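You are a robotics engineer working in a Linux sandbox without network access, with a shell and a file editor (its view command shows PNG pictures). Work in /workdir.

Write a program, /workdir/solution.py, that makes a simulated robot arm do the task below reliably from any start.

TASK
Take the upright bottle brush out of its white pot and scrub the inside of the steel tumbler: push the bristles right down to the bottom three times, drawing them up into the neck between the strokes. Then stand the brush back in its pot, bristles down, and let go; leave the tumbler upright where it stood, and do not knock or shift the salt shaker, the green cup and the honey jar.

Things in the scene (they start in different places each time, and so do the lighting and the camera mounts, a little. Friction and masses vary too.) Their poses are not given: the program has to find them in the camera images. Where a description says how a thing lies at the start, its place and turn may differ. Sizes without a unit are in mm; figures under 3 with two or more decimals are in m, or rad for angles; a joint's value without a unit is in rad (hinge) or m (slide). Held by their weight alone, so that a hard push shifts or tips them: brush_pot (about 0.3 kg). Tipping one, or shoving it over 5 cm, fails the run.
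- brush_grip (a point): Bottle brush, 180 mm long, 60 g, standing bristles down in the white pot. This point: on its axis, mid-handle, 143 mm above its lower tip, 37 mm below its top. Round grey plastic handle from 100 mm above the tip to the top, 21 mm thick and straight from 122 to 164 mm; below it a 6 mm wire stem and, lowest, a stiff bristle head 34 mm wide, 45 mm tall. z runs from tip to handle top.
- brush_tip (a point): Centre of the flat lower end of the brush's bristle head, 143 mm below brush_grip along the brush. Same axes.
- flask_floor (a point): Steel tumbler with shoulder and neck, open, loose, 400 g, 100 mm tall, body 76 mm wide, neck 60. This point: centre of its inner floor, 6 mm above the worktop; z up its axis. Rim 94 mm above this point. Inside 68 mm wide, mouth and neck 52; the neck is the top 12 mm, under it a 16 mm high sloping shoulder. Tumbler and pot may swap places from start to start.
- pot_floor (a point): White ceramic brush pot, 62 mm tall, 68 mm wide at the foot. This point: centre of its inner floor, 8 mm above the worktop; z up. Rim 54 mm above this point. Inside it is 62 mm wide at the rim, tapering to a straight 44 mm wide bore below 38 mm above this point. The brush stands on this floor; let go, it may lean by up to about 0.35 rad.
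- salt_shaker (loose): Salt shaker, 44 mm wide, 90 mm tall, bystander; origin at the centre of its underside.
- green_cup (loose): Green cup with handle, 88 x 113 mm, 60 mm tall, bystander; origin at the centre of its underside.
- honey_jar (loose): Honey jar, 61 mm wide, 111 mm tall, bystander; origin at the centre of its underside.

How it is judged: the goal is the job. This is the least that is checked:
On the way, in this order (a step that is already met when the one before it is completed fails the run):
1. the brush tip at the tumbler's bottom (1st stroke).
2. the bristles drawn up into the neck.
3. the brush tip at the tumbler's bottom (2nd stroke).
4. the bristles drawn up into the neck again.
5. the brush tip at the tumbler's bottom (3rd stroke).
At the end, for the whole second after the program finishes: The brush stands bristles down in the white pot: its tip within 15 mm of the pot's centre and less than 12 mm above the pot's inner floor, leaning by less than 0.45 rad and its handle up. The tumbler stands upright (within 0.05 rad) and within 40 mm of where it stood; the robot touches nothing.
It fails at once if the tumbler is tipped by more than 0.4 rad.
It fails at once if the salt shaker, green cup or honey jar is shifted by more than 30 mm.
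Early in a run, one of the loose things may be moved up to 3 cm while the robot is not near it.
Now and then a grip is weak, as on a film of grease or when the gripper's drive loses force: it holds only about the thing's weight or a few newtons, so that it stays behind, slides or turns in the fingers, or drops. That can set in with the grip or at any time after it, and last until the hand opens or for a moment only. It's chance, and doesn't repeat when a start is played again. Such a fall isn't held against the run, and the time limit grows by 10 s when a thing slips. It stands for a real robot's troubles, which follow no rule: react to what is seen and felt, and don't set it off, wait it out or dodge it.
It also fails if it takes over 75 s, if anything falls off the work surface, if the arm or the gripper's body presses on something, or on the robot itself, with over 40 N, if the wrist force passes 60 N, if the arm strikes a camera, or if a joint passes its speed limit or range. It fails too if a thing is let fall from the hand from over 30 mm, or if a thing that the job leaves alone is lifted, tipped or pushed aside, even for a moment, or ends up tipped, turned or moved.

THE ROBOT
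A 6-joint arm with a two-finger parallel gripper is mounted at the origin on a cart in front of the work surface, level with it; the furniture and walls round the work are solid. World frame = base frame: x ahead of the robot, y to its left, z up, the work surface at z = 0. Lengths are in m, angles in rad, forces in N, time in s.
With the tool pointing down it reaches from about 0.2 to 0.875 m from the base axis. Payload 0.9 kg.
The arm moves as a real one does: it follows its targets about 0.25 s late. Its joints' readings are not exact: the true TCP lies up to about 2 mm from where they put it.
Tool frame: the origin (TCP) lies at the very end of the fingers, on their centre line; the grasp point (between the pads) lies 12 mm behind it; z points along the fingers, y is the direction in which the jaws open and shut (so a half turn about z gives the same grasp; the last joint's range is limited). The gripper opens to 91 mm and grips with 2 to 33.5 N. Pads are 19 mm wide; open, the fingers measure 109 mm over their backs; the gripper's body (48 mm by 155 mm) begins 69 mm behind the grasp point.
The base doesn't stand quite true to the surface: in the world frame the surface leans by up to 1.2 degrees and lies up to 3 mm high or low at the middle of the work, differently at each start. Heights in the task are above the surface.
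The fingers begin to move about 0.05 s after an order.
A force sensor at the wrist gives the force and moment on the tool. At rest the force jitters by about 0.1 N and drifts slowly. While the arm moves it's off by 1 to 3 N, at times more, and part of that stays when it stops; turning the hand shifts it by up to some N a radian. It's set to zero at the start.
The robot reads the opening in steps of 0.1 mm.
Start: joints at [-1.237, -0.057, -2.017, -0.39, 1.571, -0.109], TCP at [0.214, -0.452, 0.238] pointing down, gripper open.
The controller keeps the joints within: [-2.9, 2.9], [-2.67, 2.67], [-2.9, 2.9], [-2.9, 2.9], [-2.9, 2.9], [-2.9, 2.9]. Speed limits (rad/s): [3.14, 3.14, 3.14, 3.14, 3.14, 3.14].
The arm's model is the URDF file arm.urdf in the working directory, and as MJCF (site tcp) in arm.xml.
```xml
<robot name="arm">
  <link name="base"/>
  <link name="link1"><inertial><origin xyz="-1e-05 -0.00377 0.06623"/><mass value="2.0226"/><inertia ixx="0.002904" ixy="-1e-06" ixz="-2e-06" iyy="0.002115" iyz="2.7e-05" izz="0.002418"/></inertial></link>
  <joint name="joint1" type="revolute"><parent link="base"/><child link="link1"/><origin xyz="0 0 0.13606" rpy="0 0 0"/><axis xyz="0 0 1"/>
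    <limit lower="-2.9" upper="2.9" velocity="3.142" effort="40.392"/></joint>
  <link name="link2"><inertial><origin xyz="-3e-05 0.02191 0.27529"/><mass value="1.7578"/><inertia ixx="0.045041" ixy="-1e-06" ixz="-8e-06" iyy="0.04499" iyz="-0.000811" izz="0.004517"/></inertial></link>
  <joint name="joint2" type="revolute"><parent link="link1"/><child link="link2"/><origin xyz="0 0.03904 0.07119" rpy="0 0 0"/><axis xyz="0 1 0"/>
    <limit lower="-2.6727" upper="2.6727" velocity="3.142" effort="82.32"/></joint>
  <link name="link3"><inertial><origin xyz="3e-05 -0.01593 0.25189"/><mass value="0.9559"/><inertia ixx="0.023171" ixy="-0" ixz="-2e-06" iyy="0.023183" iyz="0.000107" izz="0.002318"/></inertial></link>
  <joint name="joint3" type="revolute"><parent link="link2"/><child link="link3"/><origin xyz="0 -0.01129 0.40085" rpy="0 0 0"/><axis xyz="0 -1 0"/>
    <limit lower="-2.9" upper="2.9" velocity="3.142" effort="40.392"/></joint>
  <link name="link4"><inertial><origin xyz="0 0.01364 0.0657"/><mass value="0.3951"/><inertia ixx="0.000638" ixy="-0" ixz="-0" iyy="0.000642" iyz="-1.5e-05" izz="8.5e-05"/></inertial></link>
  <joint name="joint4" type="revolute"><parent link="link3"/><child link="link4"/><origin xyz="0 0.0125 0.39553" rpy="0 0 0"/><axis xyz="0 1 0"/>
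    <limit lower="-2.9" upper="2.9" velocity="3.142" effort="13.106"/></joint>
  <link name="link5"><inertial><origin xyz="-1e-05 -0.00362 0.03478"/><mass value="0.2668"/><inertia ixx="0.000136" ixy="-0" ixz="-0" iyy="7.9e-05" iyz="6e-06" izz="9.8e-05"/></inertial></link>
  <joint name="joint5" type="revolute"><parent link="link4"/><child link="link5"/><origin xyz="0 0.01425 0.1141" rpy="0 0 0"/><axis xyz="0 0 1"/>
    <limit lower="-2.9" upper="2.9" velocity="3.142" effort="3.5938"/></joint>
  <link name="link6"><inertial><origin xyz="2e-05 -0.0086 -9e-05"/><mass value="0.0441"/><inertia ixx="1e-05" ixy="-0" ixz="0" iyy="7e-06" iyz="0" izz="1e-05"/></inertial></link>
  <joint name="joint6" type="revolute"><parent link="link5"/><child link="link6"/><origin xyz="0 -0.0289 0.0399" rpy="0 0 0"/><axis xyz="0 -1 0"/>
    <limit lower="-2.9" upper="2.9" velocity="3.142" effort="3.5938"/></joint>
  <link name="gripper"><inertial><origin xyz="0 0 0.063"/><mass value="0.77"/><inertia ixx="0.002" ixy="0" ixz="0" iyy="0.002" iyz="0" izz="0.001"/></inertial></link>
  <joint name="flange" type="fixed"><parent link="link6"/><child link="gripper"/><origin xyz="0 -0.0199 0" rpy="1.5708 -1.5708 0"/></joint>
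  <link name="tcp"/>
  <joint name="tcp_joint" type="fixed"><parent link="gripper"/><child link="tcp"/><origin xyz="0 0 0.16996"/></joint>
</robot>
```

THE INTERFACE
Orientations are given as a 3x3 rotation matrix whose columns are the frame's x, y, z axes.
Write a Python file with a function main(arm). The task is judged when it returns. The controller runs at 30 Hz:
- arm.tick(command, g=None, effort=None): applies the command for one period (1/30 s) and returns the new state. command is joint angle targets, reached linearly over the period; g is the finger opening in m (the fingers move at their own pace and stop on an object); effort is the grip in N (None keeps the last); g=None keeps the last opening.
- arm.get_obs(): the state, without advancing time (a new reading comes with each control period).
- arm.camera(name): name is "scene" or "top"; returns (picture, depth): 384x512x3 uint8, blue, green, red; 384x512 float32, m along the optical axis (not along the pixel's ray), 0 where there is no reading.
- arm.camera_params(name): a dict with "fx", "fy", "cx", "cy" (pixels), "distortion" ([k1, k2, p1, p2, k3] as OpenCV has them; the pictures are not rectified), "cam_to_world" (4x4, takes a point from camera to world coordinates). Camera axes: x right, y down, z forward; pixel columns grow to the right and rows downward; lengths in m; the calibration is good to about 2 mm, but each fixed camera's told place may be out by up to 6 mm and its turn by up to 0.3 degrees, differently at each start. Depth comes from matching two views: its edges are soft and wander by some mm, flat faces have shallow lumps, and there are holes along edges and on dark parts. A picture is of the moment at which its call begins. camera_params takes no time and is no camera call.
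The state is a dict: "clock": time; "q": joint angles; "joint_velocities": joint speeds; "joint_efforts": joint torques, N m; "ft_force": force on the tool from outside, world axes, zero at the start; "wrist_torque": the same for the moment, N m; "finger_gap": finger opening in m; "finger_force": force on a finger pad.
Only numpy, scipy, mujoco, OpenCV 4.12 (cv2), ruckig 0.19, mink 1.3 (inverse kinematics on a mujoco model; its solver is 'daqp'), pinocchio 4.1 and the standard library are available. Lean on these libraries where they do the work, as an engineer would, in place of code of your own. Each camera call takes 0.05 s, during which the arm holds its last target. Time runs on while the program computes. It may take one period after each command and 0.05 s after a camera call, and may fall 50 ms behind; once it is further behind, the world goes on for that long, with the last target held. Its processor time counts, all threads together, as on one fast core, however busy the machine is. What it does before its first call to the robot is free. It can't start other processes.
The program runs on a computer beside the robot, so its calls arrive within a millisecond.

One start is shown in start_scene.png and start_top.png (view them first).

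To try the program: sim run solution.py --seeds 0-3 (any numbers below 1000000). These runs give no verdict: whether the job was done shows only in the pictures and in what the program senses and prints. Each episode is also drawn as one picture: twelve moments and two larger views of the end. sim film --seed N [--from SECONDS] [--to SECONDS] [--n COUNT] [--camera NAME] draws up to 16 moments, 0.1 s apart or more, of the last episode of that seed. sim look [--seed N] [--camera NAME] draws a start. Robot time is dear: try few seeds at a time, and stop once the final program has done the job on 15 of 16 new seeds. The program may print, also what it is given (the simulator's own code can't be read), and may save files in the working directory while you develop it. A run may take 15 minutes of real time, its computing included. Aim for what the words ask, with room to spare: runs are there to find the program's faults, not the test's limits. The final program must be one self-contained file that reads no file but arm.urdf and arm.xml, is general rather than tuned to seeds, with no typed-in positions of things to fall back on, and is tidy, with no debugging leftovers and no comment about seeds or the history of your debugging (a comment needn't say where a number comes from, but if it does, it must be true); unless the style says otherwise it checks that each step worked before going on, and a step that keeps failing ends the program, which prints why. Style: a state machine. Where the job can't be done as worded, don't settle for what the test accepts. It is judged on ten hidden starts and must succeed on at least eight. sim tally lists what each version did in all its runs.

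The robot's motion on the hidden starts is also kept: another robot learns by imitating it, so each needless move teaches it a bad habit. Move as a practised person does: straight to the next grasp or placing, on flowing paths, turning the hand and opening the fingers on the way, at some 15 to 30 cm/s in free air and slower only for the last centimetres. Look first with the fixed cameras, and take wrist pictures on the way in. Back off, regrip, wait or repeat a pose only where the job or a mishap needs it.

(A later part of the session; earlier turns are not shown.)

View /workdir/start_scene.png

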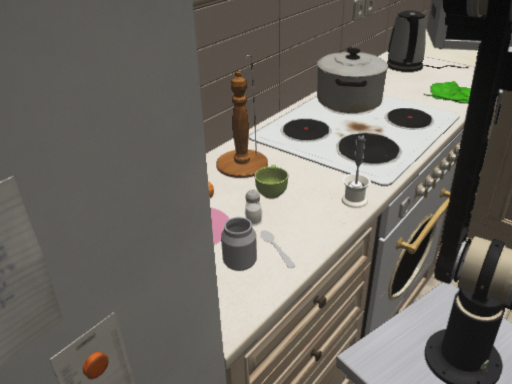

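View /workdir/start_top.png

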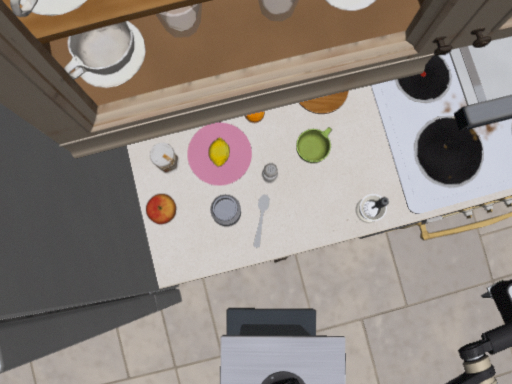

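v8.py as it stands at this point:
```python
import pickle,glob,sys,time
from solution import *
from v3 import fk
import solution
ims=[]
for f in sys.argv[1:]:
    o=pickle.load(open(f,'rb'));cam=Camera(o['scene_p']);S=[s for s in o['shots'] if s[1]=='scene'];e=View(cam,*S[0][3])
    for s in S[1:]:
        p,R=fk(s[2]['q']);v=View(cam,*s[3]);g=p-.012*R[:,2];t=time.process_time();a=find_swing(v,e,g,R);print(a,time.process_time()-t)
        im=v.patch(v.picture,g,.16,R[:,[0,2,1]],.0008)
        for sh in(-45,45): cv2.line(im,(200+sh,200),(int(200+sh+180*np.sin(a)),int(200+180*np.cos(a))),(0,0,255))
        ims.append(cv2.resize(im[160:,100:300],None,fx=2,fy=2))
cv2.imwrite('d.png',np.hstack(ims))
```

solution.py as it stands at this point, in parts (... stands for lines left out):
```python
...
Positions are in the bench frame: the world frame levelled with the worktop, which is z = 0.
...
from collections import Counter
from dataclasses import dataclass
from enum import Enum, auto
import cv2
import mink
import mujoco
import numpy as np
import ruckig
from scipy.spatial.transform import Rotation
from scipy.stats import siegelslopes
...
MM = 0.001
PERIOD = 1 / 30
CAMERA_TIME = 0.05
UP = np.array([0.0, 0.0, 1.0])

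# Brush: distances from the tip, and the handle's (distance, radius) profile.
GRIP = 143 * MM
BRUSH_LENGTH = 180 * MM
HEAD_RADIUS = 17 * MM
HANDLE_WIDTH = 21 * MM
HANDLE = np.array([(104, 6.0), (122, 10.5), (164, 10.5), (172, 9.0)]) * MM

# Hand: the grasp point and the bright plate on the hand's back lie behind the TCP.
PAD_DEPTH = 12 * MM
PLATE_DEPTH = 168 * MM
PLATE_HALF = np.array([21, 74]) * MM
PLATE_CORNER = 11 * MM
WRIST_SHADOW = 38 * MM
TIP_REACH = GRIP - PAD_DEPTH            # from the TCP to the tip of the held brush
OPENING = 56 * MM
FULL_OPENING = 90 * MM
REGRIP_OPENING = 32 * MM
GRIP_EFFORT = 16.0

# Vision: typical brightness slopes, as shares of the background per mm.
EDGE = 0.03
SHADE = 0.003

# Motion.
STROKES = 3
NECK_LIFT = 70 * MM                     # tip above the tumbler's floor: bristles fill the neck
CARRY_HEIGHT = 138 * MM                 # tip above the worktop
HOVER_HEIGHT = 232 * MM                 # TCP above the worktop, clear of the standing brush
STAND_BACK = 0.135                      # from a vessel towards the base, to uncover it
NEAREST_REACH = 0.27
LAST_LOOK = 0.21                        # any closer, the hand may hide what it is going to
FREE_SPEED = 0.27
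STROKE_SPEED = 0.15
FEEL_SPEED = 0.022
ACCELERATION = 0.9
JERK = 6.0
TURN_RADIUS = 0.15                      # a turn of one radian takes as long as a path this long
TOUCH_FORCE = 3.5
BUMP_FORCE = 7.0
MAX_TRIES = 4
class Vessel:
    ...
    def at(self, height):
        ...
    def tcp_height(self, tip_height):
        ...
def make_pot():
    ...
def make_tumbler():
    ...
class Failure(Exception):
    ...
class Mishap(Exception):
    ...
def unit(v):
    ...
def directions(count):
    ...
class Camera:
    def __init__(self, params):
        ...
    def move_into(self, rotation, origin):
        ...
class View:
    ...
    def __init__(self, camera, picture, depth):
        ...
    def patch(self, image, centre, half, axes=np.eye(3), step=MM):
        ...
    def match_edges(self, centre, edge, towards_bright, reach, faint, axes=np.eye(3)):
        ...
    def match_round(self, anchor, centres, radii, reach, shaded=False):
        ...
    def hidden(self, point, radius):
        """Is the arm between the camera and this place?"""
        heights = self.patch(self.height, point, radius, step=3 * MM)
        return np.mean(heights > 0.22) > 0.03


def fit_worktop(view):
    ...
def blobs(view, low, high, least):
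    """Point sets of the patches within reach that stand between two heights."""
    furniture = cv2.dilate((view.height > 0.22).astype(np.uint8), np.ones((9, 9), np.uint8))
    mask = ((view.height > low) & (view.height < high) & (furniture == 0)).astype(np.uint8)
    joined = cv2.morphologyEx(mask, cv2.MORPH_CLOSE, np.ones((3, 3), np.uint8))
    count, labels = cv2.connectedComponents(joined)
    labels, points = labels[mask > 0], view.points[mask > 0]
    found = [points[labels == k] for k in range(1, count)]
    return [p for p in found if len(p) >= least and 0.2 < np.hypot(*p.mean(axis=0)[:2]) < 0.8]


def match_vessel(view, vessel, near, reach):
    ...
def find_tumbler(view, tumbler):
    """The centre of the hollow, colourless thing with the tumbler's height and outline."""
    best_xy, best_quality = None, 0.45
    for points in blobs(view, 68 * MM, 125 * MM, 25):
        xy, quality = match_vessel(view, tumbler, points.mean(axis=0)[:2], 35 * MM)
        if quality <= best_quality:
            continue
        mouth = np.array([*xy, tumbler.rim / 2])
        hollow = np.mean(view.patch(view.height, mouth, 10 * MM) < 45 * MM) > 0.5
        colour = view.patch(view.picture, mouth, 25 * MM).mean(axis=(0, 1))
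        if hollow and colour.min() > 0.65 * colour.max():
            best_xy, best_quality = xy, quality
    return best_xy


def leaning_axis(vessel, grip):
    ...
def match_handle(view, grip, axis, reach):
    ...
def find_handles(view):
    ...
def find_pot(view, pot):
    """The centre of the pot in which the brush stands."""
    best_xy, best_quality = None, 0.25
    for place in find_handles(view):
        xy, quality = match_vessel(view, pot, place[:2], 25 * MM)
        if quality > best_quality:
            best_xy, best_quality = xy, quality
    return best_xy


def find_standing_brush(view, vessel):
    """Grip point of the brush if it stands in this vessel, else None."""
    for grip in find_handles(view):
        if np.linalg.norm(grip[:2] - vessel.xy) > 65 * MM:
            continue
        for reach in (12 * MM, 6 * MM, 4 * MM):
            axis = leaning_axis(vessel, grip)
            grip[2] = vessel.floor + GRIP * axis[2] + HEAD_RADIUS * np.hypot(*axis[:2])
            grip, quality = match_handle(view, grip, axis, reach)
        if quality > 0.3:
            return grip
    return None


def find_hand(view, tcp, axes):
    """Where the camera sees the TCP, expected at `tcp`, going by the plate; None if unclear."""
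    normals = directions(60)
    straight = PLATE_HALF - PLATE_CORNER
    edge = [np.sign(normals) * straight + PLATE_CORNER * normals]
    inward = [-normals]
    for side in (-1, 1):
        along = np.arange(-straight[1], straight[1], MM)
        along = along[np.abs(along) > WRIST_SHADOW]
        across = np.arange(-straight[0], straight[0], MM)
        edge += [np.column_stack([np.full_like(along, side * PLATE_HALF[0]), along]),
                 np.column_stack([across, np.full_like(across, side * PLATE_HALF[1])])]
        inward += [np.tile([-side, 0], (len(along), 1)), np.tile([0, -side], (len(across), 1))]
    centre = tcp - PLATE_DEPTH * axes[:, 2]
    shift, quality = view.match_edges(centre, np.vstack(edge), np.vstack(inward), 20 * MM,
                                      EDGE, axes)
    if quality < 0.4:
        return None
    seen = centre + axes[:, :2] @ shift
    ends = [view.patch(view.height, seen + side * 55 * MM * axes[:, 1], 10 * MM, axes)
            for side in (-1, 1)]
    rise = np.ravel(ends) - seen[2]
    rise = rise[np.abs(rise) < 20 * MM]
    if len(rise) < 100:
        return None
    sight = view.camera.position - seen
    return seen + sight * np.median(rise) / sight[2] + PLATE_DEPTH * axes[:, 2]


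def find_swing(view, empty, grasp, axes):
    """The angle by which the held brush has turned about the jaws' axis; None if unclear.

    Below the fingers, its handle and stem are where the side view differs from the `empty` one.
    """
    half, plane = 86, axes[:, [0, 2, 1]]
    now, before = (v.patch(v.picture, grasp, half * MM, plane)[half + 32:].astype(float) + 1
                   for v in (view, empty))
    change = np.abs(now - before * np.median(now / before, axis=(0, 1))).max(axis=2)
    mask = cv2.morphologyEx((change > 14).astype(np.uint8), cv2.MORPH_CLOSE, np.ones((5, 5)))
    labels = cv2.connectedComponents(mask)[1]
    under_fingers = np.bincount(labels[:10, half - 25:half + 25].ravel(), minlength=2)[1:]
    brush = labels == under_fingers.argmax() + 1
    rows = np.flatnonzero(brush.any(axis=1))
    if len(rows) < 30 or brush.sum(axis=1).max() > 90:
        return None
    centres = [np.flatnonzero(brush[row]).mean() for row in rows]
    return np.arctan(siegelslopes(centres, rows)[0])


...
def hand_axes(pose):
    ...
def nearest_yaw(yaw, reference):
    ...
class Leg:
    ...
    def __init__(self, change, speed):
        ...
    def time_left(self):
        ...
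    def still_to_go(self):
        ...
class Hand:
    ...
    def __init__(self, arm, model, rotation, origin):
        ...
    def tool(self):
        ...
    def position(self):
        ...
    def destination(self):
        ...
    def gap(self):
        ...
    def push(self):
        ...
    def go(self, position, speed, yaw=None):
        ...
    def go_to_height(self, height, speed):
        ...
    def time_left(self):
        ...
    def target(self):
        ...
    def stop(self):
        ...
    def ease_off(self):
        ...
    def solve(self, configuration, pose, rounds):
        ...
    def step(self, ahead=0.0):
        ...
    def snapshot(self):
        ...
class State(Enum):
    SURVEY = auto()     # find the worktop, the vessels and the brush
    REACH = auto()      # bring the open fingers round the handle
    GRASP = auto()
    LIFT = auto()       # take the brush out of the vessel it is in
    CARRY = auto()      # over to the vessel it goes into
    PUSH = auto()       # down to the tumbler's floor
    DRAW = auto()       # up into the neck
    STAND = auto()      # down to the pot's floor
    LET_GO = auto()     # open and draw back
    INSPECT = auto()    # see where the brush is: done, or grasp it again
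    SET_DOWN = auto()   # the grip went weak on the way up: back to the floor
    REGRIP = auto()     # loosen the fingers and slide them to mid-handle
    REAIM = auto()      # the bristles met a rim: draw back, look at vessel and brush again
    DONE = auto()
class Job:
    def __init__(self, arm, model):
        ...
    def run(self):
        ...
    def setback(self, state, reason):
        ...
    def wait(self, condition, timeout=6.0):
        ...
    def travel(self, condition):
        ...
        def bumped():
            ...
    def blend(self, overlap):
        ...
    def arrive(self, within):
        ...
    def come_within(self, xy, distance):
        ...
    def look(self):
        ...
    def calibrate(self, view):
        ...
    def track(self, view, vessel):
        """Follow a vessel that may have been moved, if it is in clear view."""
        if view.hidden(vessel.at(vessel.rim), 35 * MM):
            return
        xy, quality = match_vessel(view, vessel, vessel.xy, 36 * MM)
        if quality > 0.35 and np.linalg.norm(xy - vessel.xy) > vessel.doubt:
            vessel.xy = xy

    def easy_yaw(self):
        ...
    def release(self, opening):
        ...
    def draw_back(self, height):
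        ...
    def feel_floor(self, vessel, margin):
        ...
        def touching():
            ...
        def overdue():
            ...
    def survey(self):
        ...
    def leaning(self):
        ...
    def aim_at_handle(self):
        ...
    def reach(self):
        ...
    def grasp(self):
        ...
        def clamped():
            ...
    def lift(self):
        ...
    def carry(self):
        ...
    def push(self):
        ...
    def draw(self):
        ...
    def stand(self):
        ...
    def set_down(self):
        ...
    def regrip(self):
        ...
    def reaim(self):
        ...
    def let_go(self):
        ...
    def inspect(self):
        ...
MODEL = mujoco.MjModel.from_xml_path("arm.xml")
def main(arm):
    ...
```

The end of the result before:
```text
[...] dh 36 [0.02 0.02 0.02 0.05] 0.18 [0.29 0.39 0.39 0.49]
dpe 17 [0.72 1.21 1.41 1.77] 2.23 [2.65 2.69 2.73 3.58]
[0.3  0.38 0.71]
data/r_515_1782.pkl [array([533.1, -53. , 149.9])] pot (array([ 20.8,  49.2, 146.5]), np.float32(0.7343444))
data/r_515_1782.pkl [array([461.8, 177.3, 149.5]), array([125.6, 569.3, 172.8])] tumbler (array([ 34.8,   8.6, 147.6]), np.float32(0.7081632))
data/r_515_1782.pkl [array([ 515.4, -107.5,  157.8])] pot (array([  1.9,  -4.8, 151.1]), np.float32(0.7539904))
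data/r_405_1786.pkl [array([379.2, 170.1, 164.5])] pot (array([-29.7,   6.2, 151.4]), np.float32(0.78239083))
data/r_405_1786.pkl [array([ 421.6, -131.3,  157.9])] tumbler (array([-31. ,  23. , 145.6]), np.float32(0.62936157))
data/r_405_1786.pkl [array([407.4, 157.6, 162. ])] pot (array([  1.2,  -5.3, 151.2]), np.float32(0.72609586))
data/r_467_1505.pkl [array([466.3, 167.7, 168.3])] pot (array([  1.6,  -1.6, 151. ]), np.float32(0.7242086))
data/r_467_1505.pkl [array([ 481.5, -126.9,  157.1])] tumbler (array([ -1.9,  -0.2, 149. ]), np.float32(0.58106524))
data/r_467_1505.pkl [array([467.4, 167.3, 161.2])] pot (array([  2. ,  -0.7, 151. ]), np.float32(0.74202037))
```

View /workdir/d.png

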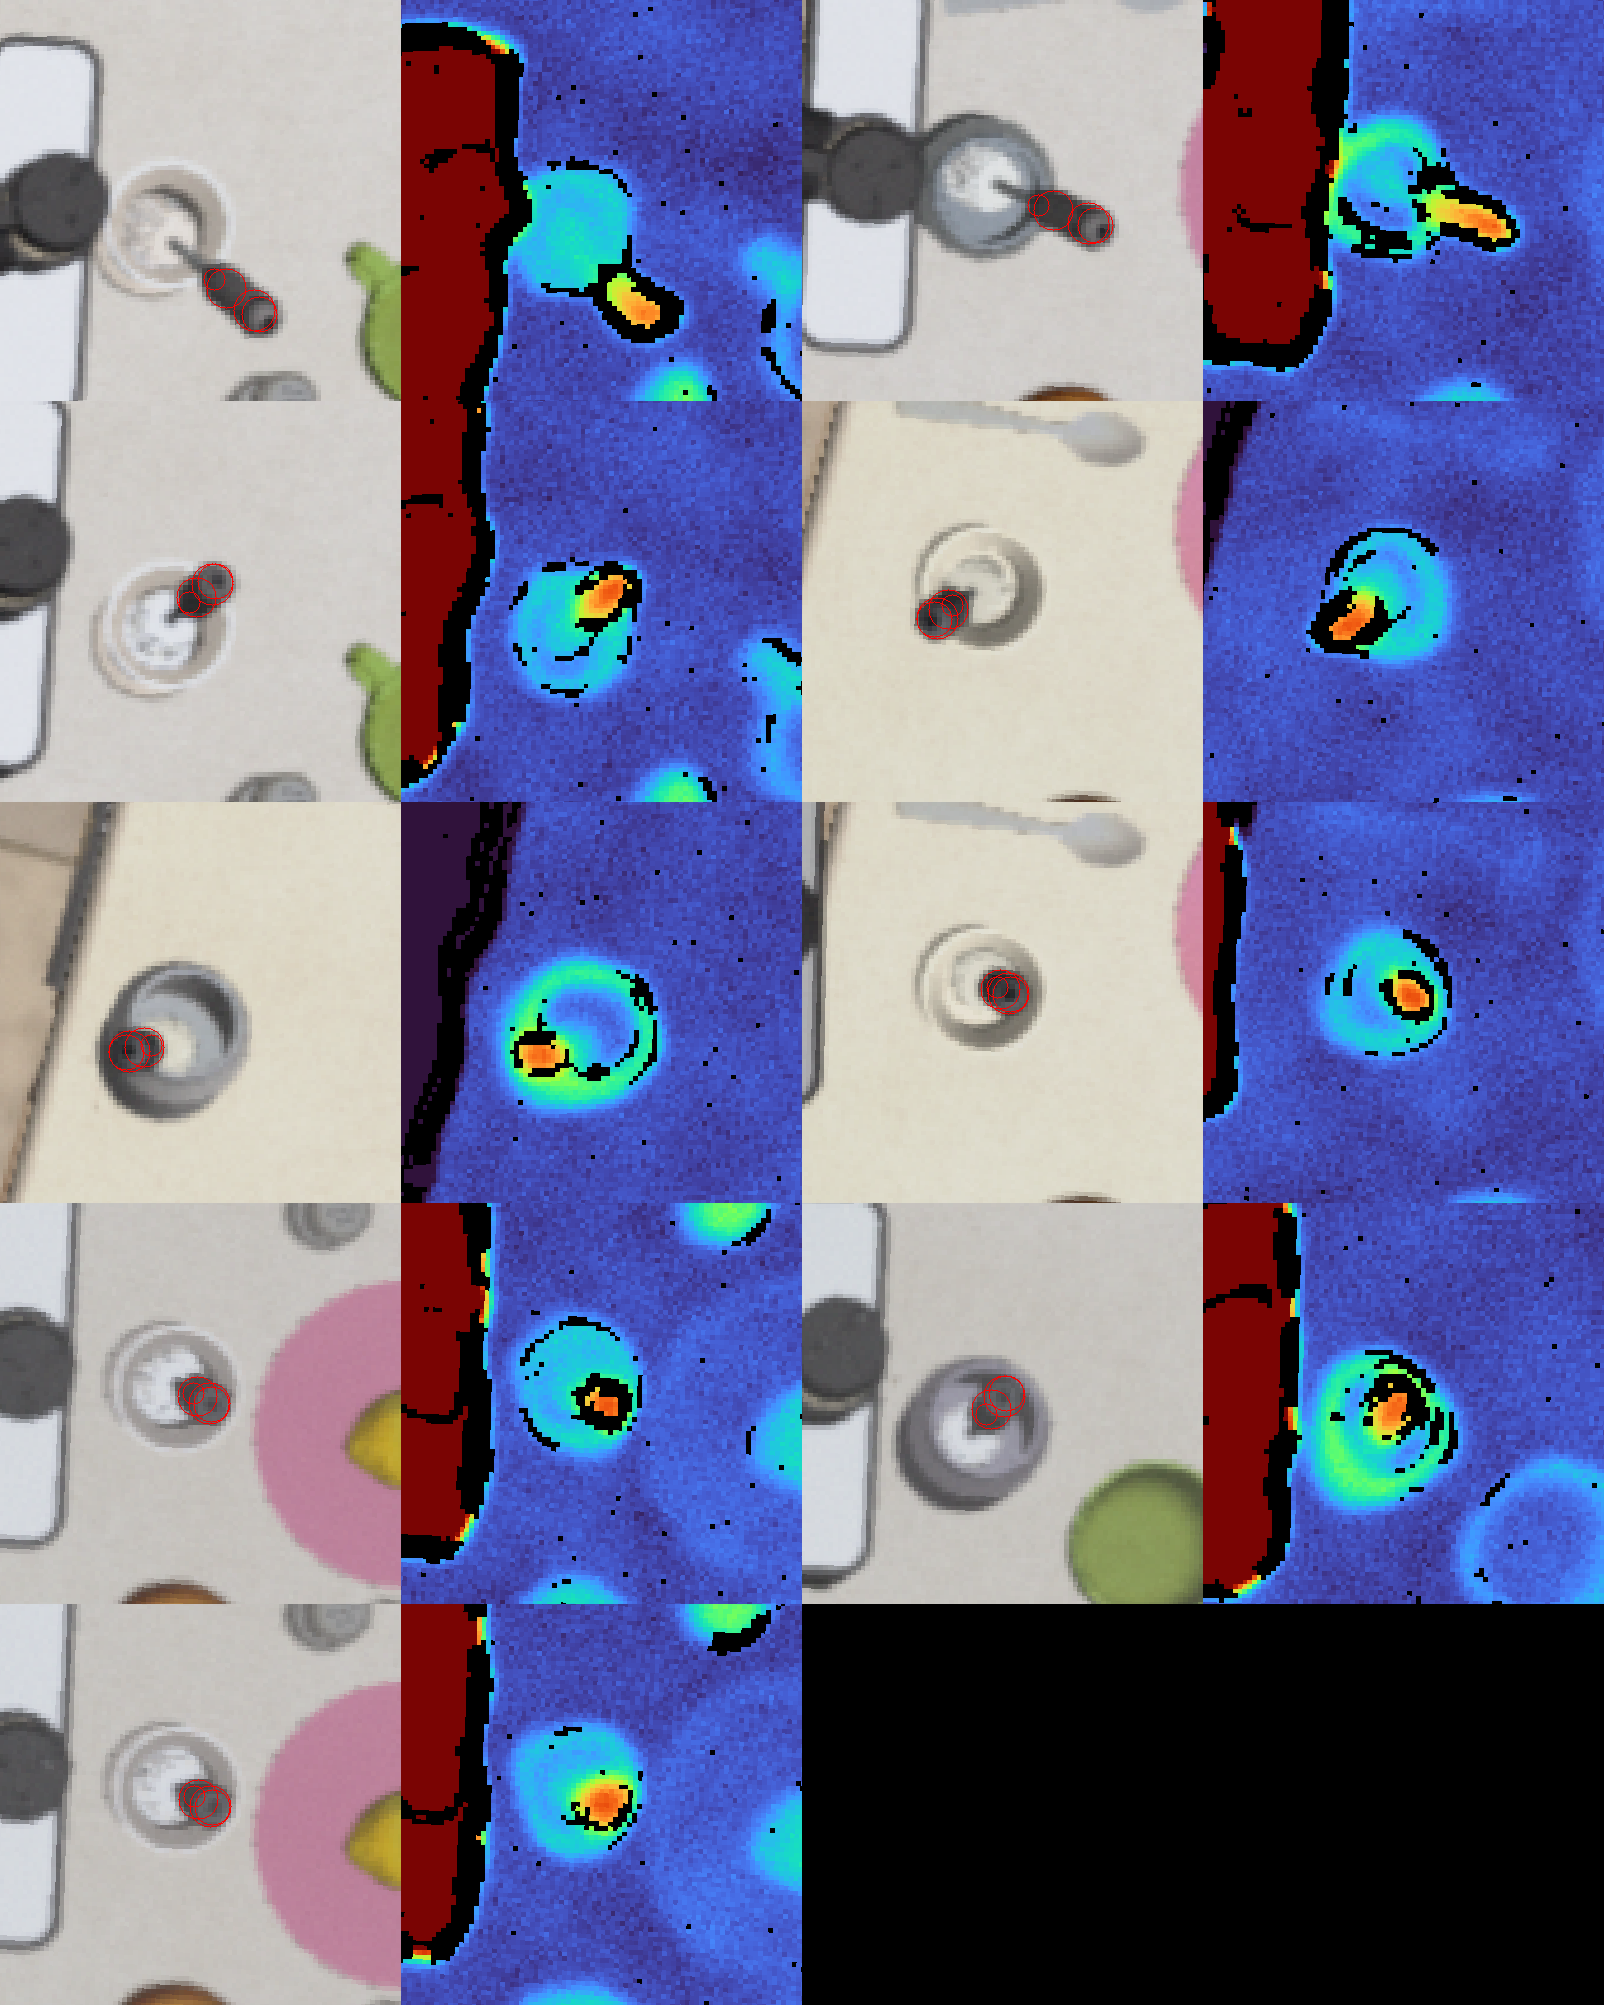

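```bash
cd /workdir; python3 - <<'E'
s=open('solution.py').read()
def rep(a,b):
    global s
    assert s.count(a)==1,a
    s=s.replace(a,b)
rep('None, 0.45','None, GOOD_MATCH');rep('None, 0.25\n','None, FAIR_MATCH\n')
rep('if quality > 0.3:','if quality > FAIR_MATCH:');rep('if quality < 0.4:','if quality < GOOD_MATCH:');rep('if quality > 0.35 and','if quality > GOOD_MATCH and')
rep('''# Vision: typical brightness slopes, as shares of the background per mm.
EDGE = 0.03
SHADE = 0.003
''','''# Vision.
EDGE = 0.03                             # brightness slopes, as shares of the background per mm
SHADE = 0.003
GOOD_MATCH = 0.5
FAIR_MATCH = 0.35
ARM_HEIGHT = 0.22                       # whatever is higher is the arm or furniture
''')
rep('heights > 0.22','heights > ARM_HEIGHT');rep('view.height > 0.22','view.height > ARM_HEIGHT')
rep('vessel.xy) > 65 * MM','vessel.xy) > 75 * MM')
a=s.index('    rows = np.flatnonzero(brush.any');b=s.index('    centres = [np.flatnonzero')
s=s[:a]+'''    widths = brush.sum(axis=1)
    rows = np.flatnonzero((widths > 0) & (widths < 18))
    if len(rows) < 20:
        return None
'''+s[b:]
rep('half, plane = 86, axes','half, plane = 110, axes')
rep("Below the fingers, its handle and stem are where the side view differs from the `empty` one.","The stem is the thin part of what hangs below the fingers and is not in the `empty` view.")
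rep('BRUSH_LENGTH = 180 * MM\n','')
open('solution.py','w').write(s)
E
python3 v8.py data/r_456_1855.pkl data/r_432_1858.pkl; cat solution.py; awk 'length>100' solution.py
```

```text
-0.11065722117389563 0.007551043999999951
-0.033320995878247196 0.0050810419999995915
-0.09731072241164959 0.004880202999999916
-0.15382324875180123 0.004621431999999981
"""Scrub the tumbler with the bottle brush, then stand the brush back in its pot.

The top camera finds the worktop, the pot, the brush and the tumbler.  Its mounting error
is as large as the clearances, so it is measured on the way in from the back of the hand.
The wrist force tells when the bristles are on a floor, the finger gap that the brush is held.

Positions are in the bench frame: the world frame levelled with the worktop, which is z = 0.
"""
from collections import Counter
from dataclasses import dataclass
from enum import Enum, auto

import cv2
import mink
import mujoco
import numpy as np
import ruckig
from scipy.spatial.transform import Rotation
from scipy.stats import siegelslopes

cv2.setNumThreads(1)

MM = 0.001
PERIOD = 1 / 30
CAMERA_TIME = 0.05
UP = np.array([0.0, 0.0, 1.0])

# Brush: distances from the tip, and the handle's (distance, radius) profile.
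GRIP = 143 * MM
HEAD_RADIUS = 17 * MM
HANDLE_WIDTH = 21 * MM
HANDLE = np.array([(104, 6.0), (122, 10.5), (164, 10.5), (172, 9.0)]) * MM

# Hand: the grasp point and the bright plate on the hand's back lie behind the TCP.
PAD_DEPTH = 12 * MM
PLATE_DEPTH = 168 * MM
PLATE_HALF = np.array([21, 74]) * MM
PLATE_CORNER = 11 * MM
WRIST_SHADOW = 38 * MM
TIP_REACH = GRIP - PAD_DEPTH            # from the TCP to the tip of the held brush
OPENING = 56 * MM
FULL_OPENING = 90 * MM
REGRIP_OPENING = 32 * MM
GRIP_EFFORT = 16.0

# Vision.
EDGE = 0.03                             # brightness slopes, as shares of the background per mm
SHADE = 0.003
GOOD_MATCH = 0.5
FAIR_MATCH = 0.35
ARM_HEIGHT = 0.22                       # whatever is higher is the arm or furniture

# Motion.
STROKES = 3
NECK_LIFT = 70 * MM                     # tip above the tumbler's floor: bristles fill the neck
CARRY_HEIGHT = 138 * MM                 # tip above the worktop
HOVER_HEIGHT = 232 * MM                 # TCP above the worktop, clear of the standing brush
STAND_BACK = 0.135                      # from a vessel towards the base, to uncover it
NEAREST_REACH = 0.27
LAST_LOOK = 0.21                        # any closer, the hand may hide what it is going to
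FREE_SPEED = 0.27
STROKE_SPEED = 0.15
FEEL_SPEED = 0.022
ACCELERATION = 0.9
JERK = 6.0
TURN_RADIUS = 0.15                      # a turn of one radian takes as long as a path this long
TOUCH_FORCE = 3.5
BUMP_FORCE = 7.0
MAX_TRIES = 4


@dataclass
class Vessel:
    """Heights are above the worktop; the outline is circles of (height, radius), dark inside.

    A brush that leans in it has its axis `play` off centre at the height `pivot`.
    """
    name: str
    floor: float
    rim: float
    outline: np.ndarray
    shaded: bool
    doubt: float            # how far off the camera may place it
    pivot: float
    play: float
    xy: np.ndarray = None
    touch: float = None     # height of the TCP when the held brush was last felt on the floor

    def at(self, height):
        return np.array([*self.xy, height])

    def tcp_height(self, tip_height):
        """Height of the TCP that puts the held brush's tip this far above the worktop."""
        return self.touch - self.floor + tip_height


def make_pot():
    return Vessel("pot", floor=8 * MM, rim=62 * MM, outline=np.array([(62, 31)]) * MM,
                  shaded=True, doubt=6 * MM, pivot=28 * MM, play=4 * MM)


def make_tumbler():
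    return Vessel("tumbler", floor=6 * MM, rim=100 * MM,
                  outline=np.array([(0, 38), (72, 38), (100, 30)]) * MM,
                  shaded=False, doubt=1.5 * MM, pivot=100 * MM, play=21 * MM)


class Failure(Exception):
    """The job cannot go on."""


class Mishap(Exception):
    """A step went wrong; the brush has to be found and grasped afresh."""


def unit(v):
    return v / max(np.linalg.norm(v), 1e-9)


def directions(count):
    angles = np.linspace(0, 2 * np.pi, count, endpoint=False)
    return np.column_stack([np.cos(angles), np.sin(angles)])


# ---------------------------------------------------------------- vision

class Camera:
    def __init__(self, params):
        self.matrix = np.array([[params["fx"], 0, params["cx"]],
                                [0, params["fy"], params["cy"]], [0, 0, 1]])
        self.distortion = np.array(params["distortion"], float)
        pose = np.array(params["cam_to_world"], float)
        self.rotation, self.position = pose[:3, :3], pose[:3, 3]
        pixels = np.mgrid[:384, :512][::-1].reshape(2, -1).T.astype(np.float32)
        flat = cv2.undistortPoints(pixels[:, None], self.matrix, self.distortion)
        self.rays = np.dstack([flat.reshape(384, 512, 2), np.ones((384, 512), np.float32)])

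    def move_into(self, rotation, origin):
        """Express the camera's pose in the frame with these axes and this origin."""
        self.rotation = rotation.T @ self.rotation
        self.position = rotation.T @ (self.position - origin)


class View:
    """One picture, with a point for every pixel (NaN where there is no depth)."""

    def __init__(self, camera, picture, depth):
        self.camera = camera
        self.picture = picture
        self.grey = cv2.cvtColor(picture, cv2.COLOR_BGR2GRAY).astype(np.float32)
        along = camera.rays * np.where(depth > 0, depth, np.float32("nan"))[..., None]
        self.points = cv2.transform(along, np.column_stack([camera.rotation, camera.position]))
        self.height = np.ascontiguousarray(self.points[..., 2])

    def patch(self, image, centre, half, axes=np.eye(3), step=MM):
        """`image` as it projects on the plane through `centre` that the first two axes span."""
        camera, cells = self.camera, round(half / step)
        u, v = axes[:, 0] * step, axes[:, 1] * step
        to_camera = camera.rotation.T @ np.column_stack(
            [u, v, centre - cells * (u + v) - camera.position])
        maps = cv2.initUndistortRectifyMap(camera.matrix, camera.distortion, None,
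                                           np.linalg.inv(to_camera), (2 * cells + 1,) * 2,
                                           cv2.CV_32FC1)
        mode = cv2.INTER_CUBIC if image is self.grey else cv2.INTER_NEAREST
        return cv2.remap(image, *maps, mode, borderMode=cv2.BORDER_REPLICATE)

    def match_edges(self, centre, edge, towards_bright, reach, faint, axes=np.eye(3)):
        """Slide edge points (about `centre`, in its plane) by up to `reach` on to the picture.

        Brightness slopes well above `faint` (a share of the bright parts, per mm) count alike.
        Returns the shift and the quality of the match, which is 1 at best.
        """
        size, slack = int(np.abs(edge).max() / MM) + 2, round(reach / MM)
        grey = self.patch(self.grey, centre, (size + slack) * MM, axes)
        grey = cv2.GaussianBlur(grey, (0, 0), 0.8) / np.percentile(grey[::3, ::3], 80)
        slope = np.dstack([cv2.Sobel(grey, cv2.CV_32F, *d, scale=1 / 8) for d in ((1, 0), (0, 1))])
        slope /= cv2.magnitude(slope[..., 0], slope[..., 1])[..., None] + faint
        cells = np.round(edge / MM).astype(int) + size
        template = np.zeros((2 * size + 1, 2 * size + 1, 2), np.float32)
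        np.add.at(template, (cells[:, 1], cells[:, 0]), towards_bright)
        score = cv2.matchTemplate(slope, template, cv2.TM_CCORR) / len(edge)
        col, row = np.add(cv2.minMaxLoc(score[1:-1, 1:-1])[3], 1)
        fine = [np.clip((a - c) / min(2 * (a - 2 * b + c), -1e-9), -1, 1)
                for a, b, c in (score[row, col - 1:col + 2], score[row - 1:row + 2, col])]
        return (np.array([col, row]) + fine - slack) * MM, score[row, col]

    def match_round(self, anchor, centres, radii, reach, shaded=False):
        """Match the outline of a dark, round body; returns the anchor's place and the quality.

        A `shaded` body has no sharp edge, but darkens inwards over its outer few millimetres.
        """
        eye = self.camera.position
        scale = (eye[2] - anchor[2]) / (eye[2] - centres[:, 2])
        centres = (eye + (centres - eye) * scale[:, None] - anchor)[:, :2]
        radii = radii * scale
        normals = directions(120)
        outermost = np.argmax(normals @ centres.T + radii, axis=1)
        edge = centres[outermost] + radii[outermost, None] * normals
        if shaded:
            edge = np.vstack([edge - inset * MM * normals for inset in (0, 2, 4)])
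            normals = np.tile(normals, (3, 1))
        shift, quality = self.match_edges(anchor, edge, normals, reach, SHADE if shaded else EDGE)
        return anchor + [*shift, 0], quality

    def hidden(self, point, radius):
        """Is the arm between the camera and this place?"""
        heights = self.patch(self.height, point, radius, step=3 * MM)
        return np.mean(heights > ARM_HEIGHT) > 0.03


def fit_worktop(view):
    """Axes and origin of a frame on the largest level patch of the worktop's colour."""
    level = (np.abs(view.height) < 25 * MM) & (view.points[..., 0] > 0.2)
    ahead = level & (np.abs(view.points[..., 1]) < 0.2)
    if ahead.sum() < 1000:
        raise Failure("the worktop is not in view")
    colour = view.picture.astype(np.float32) + 1
    colour /= colour.sum(axis=2, keepdims=True)
    alike = ((np.abs(colour - np.median(colour[ahead], axis=0)).max(axis=2) < 0.015)
             & (np.abs(view.grey / np.median(view.grey[ahead]) - 1) < 0.12))
    bare = cv2.erode(cv2.medianBlur(alike.astype(np.uint8), 3), np.ones((7, 7), np.uint8))
    labels = cv2.connectedComponents(bare)[1]
    sizes = np.bincount(labels[level], minlength=2)[1:]
    if sizes.max() < 1000:
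        raise Failure("too little of the worktop is bare")
    points = view.points[level & (labels == sizes.argmax() + 1)].astype(float)
    terms = np.column_stack([points[:, :2], np.ones(len(points))])
    slope_x, slope_y, height = np.linalg.lstsq(terms, points[:, 2], rcond=None)[0]
    normal = unit(np.array([-slope_x, -slope_y, 1]))
    return Rotation.align_vectors([normal], [UP])[0].as_matrix(), height * UP


def blobs(view, low, high, least):
    """Point sets of the patches within reach that stand between two heights."""
    furniture = cv2.dilate((view.height > ARM_HEIGHT).astype(np.uint8), np.ones((9, 9), np.uint8))
    mask = ((view.height > low) & (view.height < high) & (furniture == 0)).astype(np.uint8)
    joined = cv2.morphologyEx(mask, cv2.MORPH_CLOSE, np.ones((3, 3), np.uint8))
    count, labels = cv2.connectedComponents(joined)
    labels, points = labels[mask > 0], view.points[mask > 0]
    found = [points[labels == k] for k in range(1, count)]
    return [p for p in found if len(p) >= least and 0.2 < np.hypot(*p.mean(axis=0)[:2]) < 0.8]


def match_vessel(view, vessel, near, reach):
    """The vessel's centre near `near`, and the quality of the match."""
    for span in (reach, 4 * MM):
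        centres = np.array([[*near, height] for height in vessel.outline[:, 0]])
        place, quality = view.match_round(centres[-1], centres, vessel.outline[:, 1], span,
                                          vessel.shaded)
        near = place[:2]
    return near, quality


def find_tumbler(view, tumbler):
    """The centre of the hollow, colourless thing with the tumbler's height and outline."""
    best_xy, best_quality = None, GOOD_MATCH
    for points in blobs(view, 68 * MM, 125 * MM, 25):
        xy, quality = match_vessel(view, tumbler, points.mean(axis=0)[:2], 35 * MM)
        if quality <= best_quality:
            continue
        mouth = np.array([*xy, tumbler.rim / 2])
        hollow = np.mean(view.patch(view.height, mouth, 10 * MM) < 45 * MM) > 0.5
        colour = view.patch(view.picture, mouth, 25 * MM).mean(axis=(0, 1))
        if hollow and colour.min() > 0.65 * colour.max():
            best_xy, best_quality = xy, quality
    return best_xy


def leaning_axis(vessel, grip):
    """Direction of a brush that stands in the vessel with its handle at `grip`."""
    off = grip[:2] - vessel.xy
    overhang = unit(off) * max(np.linalg.norm(off) - vessel.play, 0)
    return unit(np.array([*overhang, grip[2] - vessel.pivot]))


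def match_handle(view, grip, axis, reach):
    centres = grip + np.outer(HANDLE[:, 0] - GRIP, axis)
    return view.match_round(grip, centres, HANDLE[:, 1], reach)


def find_handles(view):
    """Rough places of the thin, dark things that are as tall as the standing brush."""
    places = [points.mean(axis=0) for points in blobs(view, 125 * MM, 205 * MM, 6)
              if np.ptp(points[:, :2], axis=0).max() < 70 * MM]
    worktop = np.median(view.grey[np.abs(view.height) < 5 * MM])
    return [place.astype(float) for place in places
            if np.percentile(view.patch(view.grey, place, 12 * MM), 20) < 0.65 * worktop]


def find_pot(view, pot):
    """The centre of the pot in which the brush stands."""
    best_xy, best_quality = None, FAIR_MATCH
    for place in find_handles(view):
        xy, quality = match_vessel(view, pot, place[:2], 25 * MM)
        if quality > best_quality:
            best_xy, best_quality = xy, quality
    return best_xy


def find_standing_brush(view, vessel):
    """Grip point of the brush if it stands in this vessel, else None."""
    for grip in find_handles(view):
        if np.linalg.norm(grip[:2] - vessel.xy) > 75 * MM:
            continue
        for reach in (12 * MM, 6 * MM, 4 * MM):
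            axis = leaning_axis(vessel, grip)
            grip[2] = vessel.floor + GRIP * axis[2] + HEAD_RADIUS * np.hypot(*axis[:2])
            grip, quality = match_handle(view, grip, axis, reach)
        if quality > FAIR_MATCH:
            return grip
    return None


def find_hand(view, tcp, axes):
    """Where the camera sees the TCP, expected at `tcp`, going by the plate; None if unclear."""
    normals = directions(60)
    straight = PLATE_HALF - PLATE_CORNER
    edge = [np.sign(normals) * straight + PLATE_CORNER * normals]
    inward = [-normals]
    for side in (-1, 1):
        along = np.arange(-straight[1], straight[1], MM)
        along = along[np.abs(along) > WRIST_SHADOW]
        across = np.arange(-straight[0], straight[0], MM)
        edge += [np.column_stack([np.full_like(along, side * PLATE_HALF[0]), along]),
                 np.column_stack([across, np.full_like(across, side * PLATE_HALF[1])])]
        inward += [np.tile([-side, 0], (len(along), 1)), np.tile([0, -side], (len(across), 1))]
    centre = tcp - PLATE_DEPTH * axes[:, 2]
    shift, quality = view.match_edges(centre, np.vstack(edge), np.vstack(inward), 20 * MM,
                                      EDGE, axes)
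    if quality < GOOD_MATCH:
        return None
    seen = centre + axes[:, :2] @ shift
    ends = [view.patch(view.height, seen + side * 55 * MM * axes[:, 1], 10 * MM, axes)
            for side in (-1, 1)]
    rise = np.ravel(ends) - seen[2]
    rise = rise[np.abs(rise) < 20 * MM]
    if len(rise) < 100:
        return None
    sight = view.camera.position - seen
    return seen + sight * np.median(rise) / sight[2] + PLATE_DEPTH * axes[:, 2]
< truncated lines 345-488 >
...arget(), 2)
        self.state = self.arm.tick(joints, self.opening, GRIP_EFFORT)
        self.force += 0.6 * (self.rotation.T @ self.state["ft_force"] - self.force)
        if np.linalg.norm(self.push) < TOUCH_FORCE:
            self.force_zero += 0.04 * self.push

    def snapshot(self):
        """A top picture taken on the move; the path is led and then caught up round the call."""
        self.step(ahead=CAMERA_TIME / 2)
        self.overdue = CAMERA_TIME / 2
        return self.arm.camera("top")


# ---------------------------------------------------------------- the job

class State(Enum):
    SURVEY = auto()     # find the worktop, the vessels and the brush
    REACH = auto()      # bring the open fingers round the handle
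    GRASP = auto()
    LIFT = auto()       # take the brush out of the vessel it is in
    CARRY = auto()      # over to the vessel it goes into
    PUSH = auto()       # down to the tumbler's floor
    DRAW = auto()       # up into the neck
    STAND = auto()      # down to the pot's floor
    LET_GO = auto()     # open and draw back
    INSPECT = auto()    # see where the brush is: done, or grasp it again
    SET_DOWN = auto()   # the grip went weak on the way up: back to the floor
    REGRIP = auto()     # loosen the fingers and slide them to mid-handle
    REAIM = auto()      # the bristles met a rim: draw back, look at vessel and brush again
    DONE = auto()


class Job:
    def __init__(self, arm, model):
        self.arm, self.model = arm, model
        self.camera = Camera(arm.camera_params("top"))
        self.side_camera = Camera(arm.camera_params("scene"))
        self.side_view = None           # the scene before the hand enters it
        self.hand = None
        self.pot, self.tumbler = make_pot(), make_tumbler()
        self.holder = self.pot          # the vessel that the brush is in or over
        self.grip = None                # the standing brush's grip point
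        self.calibrated = False
        self.holding = False
        self.weak = False               # the finger force has sagged since the last grasp
        self.strokes = 0
        self.setbacks = Counter()

    def run(self):
        state = State.SURVEY
        while state is not State.DONE:
            try:
                state = getattr(self, state.name.lower())()
            except Mishap as mishap:
                self.hand.ease_off()
                self.setback(state, mishap)
                state = State.LET_GO

    def setback(self, state, reason):
        self.setbacks[state] += 1
        if self.setbacks[state] >= MAX_TRIES:
            raise Failure(f"{state.name} keeps failing: {reason}")
        print(f"{state.name}: {reason}")

    # ---- waiting and watching

    def wait(self, condition, timeout=6.0):
        """Run until the condition holds, minding the grip; False if it never does."""
        deadline = self.hand.state["clock"] + timeout
        while not condition():
            if self.hand.state["clock"] > deadline:
                return False
            self.hand.step()
            if self.holding:
                self.weak |= self.hand.state["finger_force"] < GRIP_EFFORT / 2
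                if self.hand.gap < HANDLE_WIDTH / 3:
                    raise Mishap("the brush slipped out of the fingers")
        return True

    def travel(self, condition):
        """Wait on a way that should be free, but for what the hand is rising from."""
        hand = self.hand

        def bumped():
            push = hand.push
            if hand.destination[2] > hand.position[2] + 10 * MM:
                push[2] = min(push[2], 0)
            return np.linalg.norm(push) > 2 * BUMP_FORCE

        if not self.wait(lambda: condition() or bumped()):
            raise Failure("the arm does not get to where it is sent")
        if bumped():
            hand.stop()
            if self.holding:
                raise Failure("the brush is caught on something")
            raise Mishap("the hand bumped into something")

    def blend(self, overlap):
        """Wait until the next leg may begin, `overlap` seconds before the present ones end."""
        self.travel(lambda: self.hand.time_left() <= overlap)

    def arrive(self, within):
        hand = self.hand
        self.travel(lambda: np.linalg.norm(hand.position - hand.destination) < within)

    def come_within(self, xy, distance):
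        self.travel(lambda: np.linalg.norm(self.hand.position[:2] - xy) < distance)

    def look(self):
        return View(self.camera, *self.hand.snapshot())

    def calibrate(self, view):
        """Update the camera's error from the hand in a picture just taken."""
        position, axes = self.hand.tool()
        seen = find_hand(view, position, axes)
        if seen is not None:
            self.hand.camera_error += seen - position
            self.calibrated = True

    def track(self, view, vessel):
        """Follow a vessel that may have been moved, if it is in clear view."""
        if view.hidden(vessel.at(vessel.rim), 35 * MM):
            return
        xy, quality = match_vessel(view, vessel, vessel.xy, 36 * MM)
        if quality > GOOD_MATCH and np.linalg.norm(xy - vessel.xy) > vessel.doubt:
            vessel.xy = xy

    def easy_yaw(self):
        """The yaw that keeps the jaws about square to the arm at both vessels."""
        middle = self.pot.xy + self.tumbler.xy
        return np.arctan2(middle[1], middle[0])

    def release(self, opening):
        hand = self.hand
        self.holding, hand.opening, hand.swing = False, opening, 0.0
        if not self.wait(lambda: hand.gap > min(opening - 2 * MM, 2 * HANDLE_WIDTH), timeout=2.0):
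            raise Failure("the fingers do not open")
        hand.force_zero = hand.force.copy()

    def draw_back(self, height):
        """Rise to `height` and draw towards the base, out of the camera's way."""
        hand = self.hand
        hand.go_to_height(max(height, hand.destination[2]), FREE_SPEED)
        self.blend(0.35)
        xy, height = hand.destination[:2], hand.destination[2]
        radius = max(np.linalg.norm(xy) - STAND_BACK, NEAREST_REACH)
        hand.go(np.array([*(radius * unit(xy)), height]), FREE_SPEED, self.easy_yaw())
        self.arrive(5 * MM)

    def feel_floor(self, vessel, margin):
        """Lower the brush, slowly from `margin` above the floor, until it meets something.

        Returns how far above the expected floor that was, or None if nothing was felt.
        """
        hand = self.hand

        def touching():
            near_floor = hand.position[2] < vessel.touch + 2 * margin
            return hand.push[2] > (TOUCH_FORCE if near_floor else BUMP_FORCE)

        def overdue():
            return hand.position[2] < vessel.touch - (0 if self.weak else 11 * MM)

        hand.go_to_height(vessel.touch + margin, STROKE_SPEED)
        self.wait(lambda: touching() or hand.time_left() < 0.15)
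        hand.go_to_height(vessel.touch - 14 * MM, FEEL_SPEED)
        self.wait(lambda: touching() or overdue())
        hand.stop()
        if hand.gap < HANDLE_WIDTH - 3 * MM:
            raise Mishap("the fingers are at the very end of the handle")
        return hand.position[2] - vessel.touch if touching() else None

    # ---- states

    def survey(self):
        picture, side_picture = self.arm.camera("top"), self.arm.camera("scene")
        frame = fit_worktop(View(self.camera, *picture))
        self.camera.move_into(*frame)
        self.side_camera.move_into(*frame)
        self.side_view = View(self.side_camera, *side_picture)
        self.hand = Hand(self.arm, self.model, *frame)
        view = View(self.camera, *picture)
        while True:
            self.tumbler.xy, self.pot.xy = find_tumbler(view, self.tumbler), find_pot(view, self.pot)
            if self.tumbler.xy is not None and self.pot.xy is not None:
                self.grip = find_standing_brush(view, self.pot)
                if self.grip is not None:
                    if not self.leaning():      # the handle is far the sharper in the picture
                        self.pot.xy = self.grip[:2].copy()
                    return State.REACH
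            missing = "the tumbler" if self.tumbler.xy is None else "the brush in its pot"
            self.setback(State.SURVEY, f"cannot find {missing}")
            view = self.look()

    def leaning(self):
        return np.linalg.norm(self.grip[:2] - self.holder.xy) > 9 * MM

    def aim_at_handle(self):
        """Head for above the handle.  The jaws are turned to shut along a leaning brush's lean."""
        hand, yaw = self.hand, self.easy_yaw()
        hand.opening = FULL_OPENING if self.leaning() else OPENING
        if self.leaning():
            off = self.grip[:2] - self.holder.xy
            yaw = nearest_yaw(np.arctan2(off[1], off[0]) + np.pi / 2, yaw)
        hand.go(np.array([*self.grip[:2], HOVER_HEIGHT]), FREE_SPEED, yaw)

    def reach(self):
        hand = self.hand
        self.aim_at_handle()
        if np.linalg.norm(hand.position[:2] - self.grip[:2]) > LAST_LOOK:
            self.come_within(self.grip[:2], LAST_LOOK)
            view = self.look()
            self.calibrate(view)
            hand.step()
            self.track(view, self.holder)
            hand.step()
            grip = find_standing_brush(view, self.holder)
            if grip is not None:
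                self.grip = grip
            self.aim_at_handle()
        self.blend(0.35)
        grasp = np.array([*self.grip[:2], self.holder.floor + TIP_REACH])
        hand.go(grasp, STROKE_SPEED)
        self.come_within(self.grip[:2], 6 * MM)
        self.calibrate(self.look())
        while not self.calibrated:
            self.setback(State.REACH, "cannot make out the hand in the picture")
            self.calibrate(self.look())
        hand.go(grasp, STROKE_SPEED)
        self.arrive(4 * MM)
        return State.GRASP

    def grasp(self):
        hand = self.hand
        if self.leaning():      # the closing fingers push the handle upright
            hand.go(self.holder.at(hand.destination[2]), 0.08)
            self.blend(0.1)
        hand.opening = 0.0
        self.track(self.look(), self.tumbler)

        def clamped():
            return hand.gap < HANDLE_WIDTH + 2 * MM and hand.state["finger_force"] > GRIP_EFFORT / 2

        if not self.wait(clamped, timeout=1.2) or hand.gap < HANDLE_WIDTH - 3 * MM:
            raise Mishap("the fingers have no firm hold of the handle")
        self.holding, self.weak = True, False
        for vessel in (self.pot, self.tumbler):
            vessel.touch = hand.position[2] + vessel.floor - self.holder.floor
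        if self.holder is self.tumbler and self.strokes < STROKES:
            return State.DRAW
        return State.LIFT

    def lift(self):
        hand, vessel = self.hand, self.holder
        hand.go(vessel.at(vessel.tcp_height(CARRY_HEIGHT)), FREE_SPEED)
        clear = vessel.tcp_height(max(vessel.rim + 12 * MM, 90 * MM)) - hand.camera_error[2]
        self.travel(lambda: self.weak or hand.target()[2] > clear)
        return State.SET_DOWN if self.weak else State.CARRY

    def carry(self):
        hand = self.hand
        vessel = self.tumbler if self.strokes < STROKES else self.pot
        height = vessel.tcp_height(CARRY_HEIGHT)
        hand.go(vessel.at(height), FREE_SPEED, self.easy_yaw())
        self.come_within(vessel.xy, LAST_LOOK)
        self.track(self.look(), vessel)
        hand.go(vessel.at(height), FREE_SPEED)
        self.blend(0.28 if vessel is self.tumbler else 0.4)
        self.holder = vessel
        return State.PUSH if vessel is self.tumbler else State.STAND

    def push(self):
        early = self.feel_floor(self.tumbler, 4 * MM if self.strokes else 8 * MM)
        if early is not None and early > 45 * MM:
            self.setback(State.PUSH, "the bristles met the tumbler's rim")
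            return State.REAIM
        if self.weak or early is None or early > 10 * MM:
            self.setback(State.PUSH, "the brush is sliding in the fingers")
            return State.REGRIP
        self.tumbler.touch += early
        self.strokes += 1
        return State.DRAW if self.strokes < STROKES else State.LIFT

    def draw(self):
        hand, top = self.hand, self.tumbler.touch + NECK_LIFT
        hand.go(self.tumbler.at(top), STROKE_SPEED)
        self.travel(lambda: self.weak or hand.position[2] > top - 14 * MM)
        return State.SET_DOWN if self.weak else State.PUSH

    def stand(self):
        early = self.feel_floor(self.pot, 7 * MM)
        if early is not None and early > 34 * MM:
            self.setback(State.STAND, "the bristles met the pot's rim")
            return State.REAIM
        return State.LET_GO

    def set_down(self):
        self.hand.stop()
        self.setback(State.SET_DOWN, "the grip has gone weak")
        self.feel_floor(self.holder, 2 * MM)
        return State.REGRIP

    def regrip(self):
        hand = self.hand
        self.release(REGRIP_OPENING)
        self.grip = self.holder.at(self.holder.floor + GRIP)
        hand.go(self.holder.at(self.holder.floor + TIP_REACH), STROKE_SPEED)
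        self.arrive(3 * MM)
        return State.GRASP

    def reaim(self):
        self.draw_back(self.holder.tcp_height(CARRY_HEIGHT))
        view = self.look()
        self.calibrate(view)
        self.track(view, self.holder)
        position, axes = self.hand.tool()
        view = View(self.side_camera, *self.arm.camera("scene"))
        swing = find_swing(view, self.side_view, position - PAD_DEPTH * axes[:, 2], axes)
        if swing is not None:
            self.hand.swing = swing
        return State.CARRY

    def let_go(self):
        self.release(max(OPENING, self.hand.opening))
        self.draw_back(HOVER_HEIGHT)
        return State.INSPECT

    def inspect(self):
        view = self.look()
        for vessel in (self.pot, self.tumbler):
            self.track(view, vessel)
            self.grip = find_standing_brush(view, vessel)
            if self.grip is not None:
                self.holder = vessel
                finished = vessel is self.pot and self.strokes == STROKES
                return State.DONE if finished else State.REACH
        self.setback(State.INSPECT, "the brush is not to be seen in the pot or the tumbler")
        aside = NEAREST_REACH * unit(self.pot.xy + self.tumbler.xy)
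        self.hand.go(np.array([*aside, self.hand.destination[2]]), FREE_SPEED)
        self.arrive(5 * MM)
        return State.INSPECT


MODEL = mujoco.MjModel.from_xml_path("arm.xml")


def main(arm):
    try:
        Job(arm, MODEL).run()
        print("Done: the tumbler is scrubbed and the brush stands in its pot.")
    except Failure as failure:
        print(f"Stopped: {failure}.")
        self.length = max(np.linalg.norm(change[:3]), TURN_RADIUS * np.linalg.norm(change[3:]), 1e-6)
            self.tumbler.xy, self.pot.xy = find_tumbler(view, self.tumbler), find_pot(view, self.pot)
```

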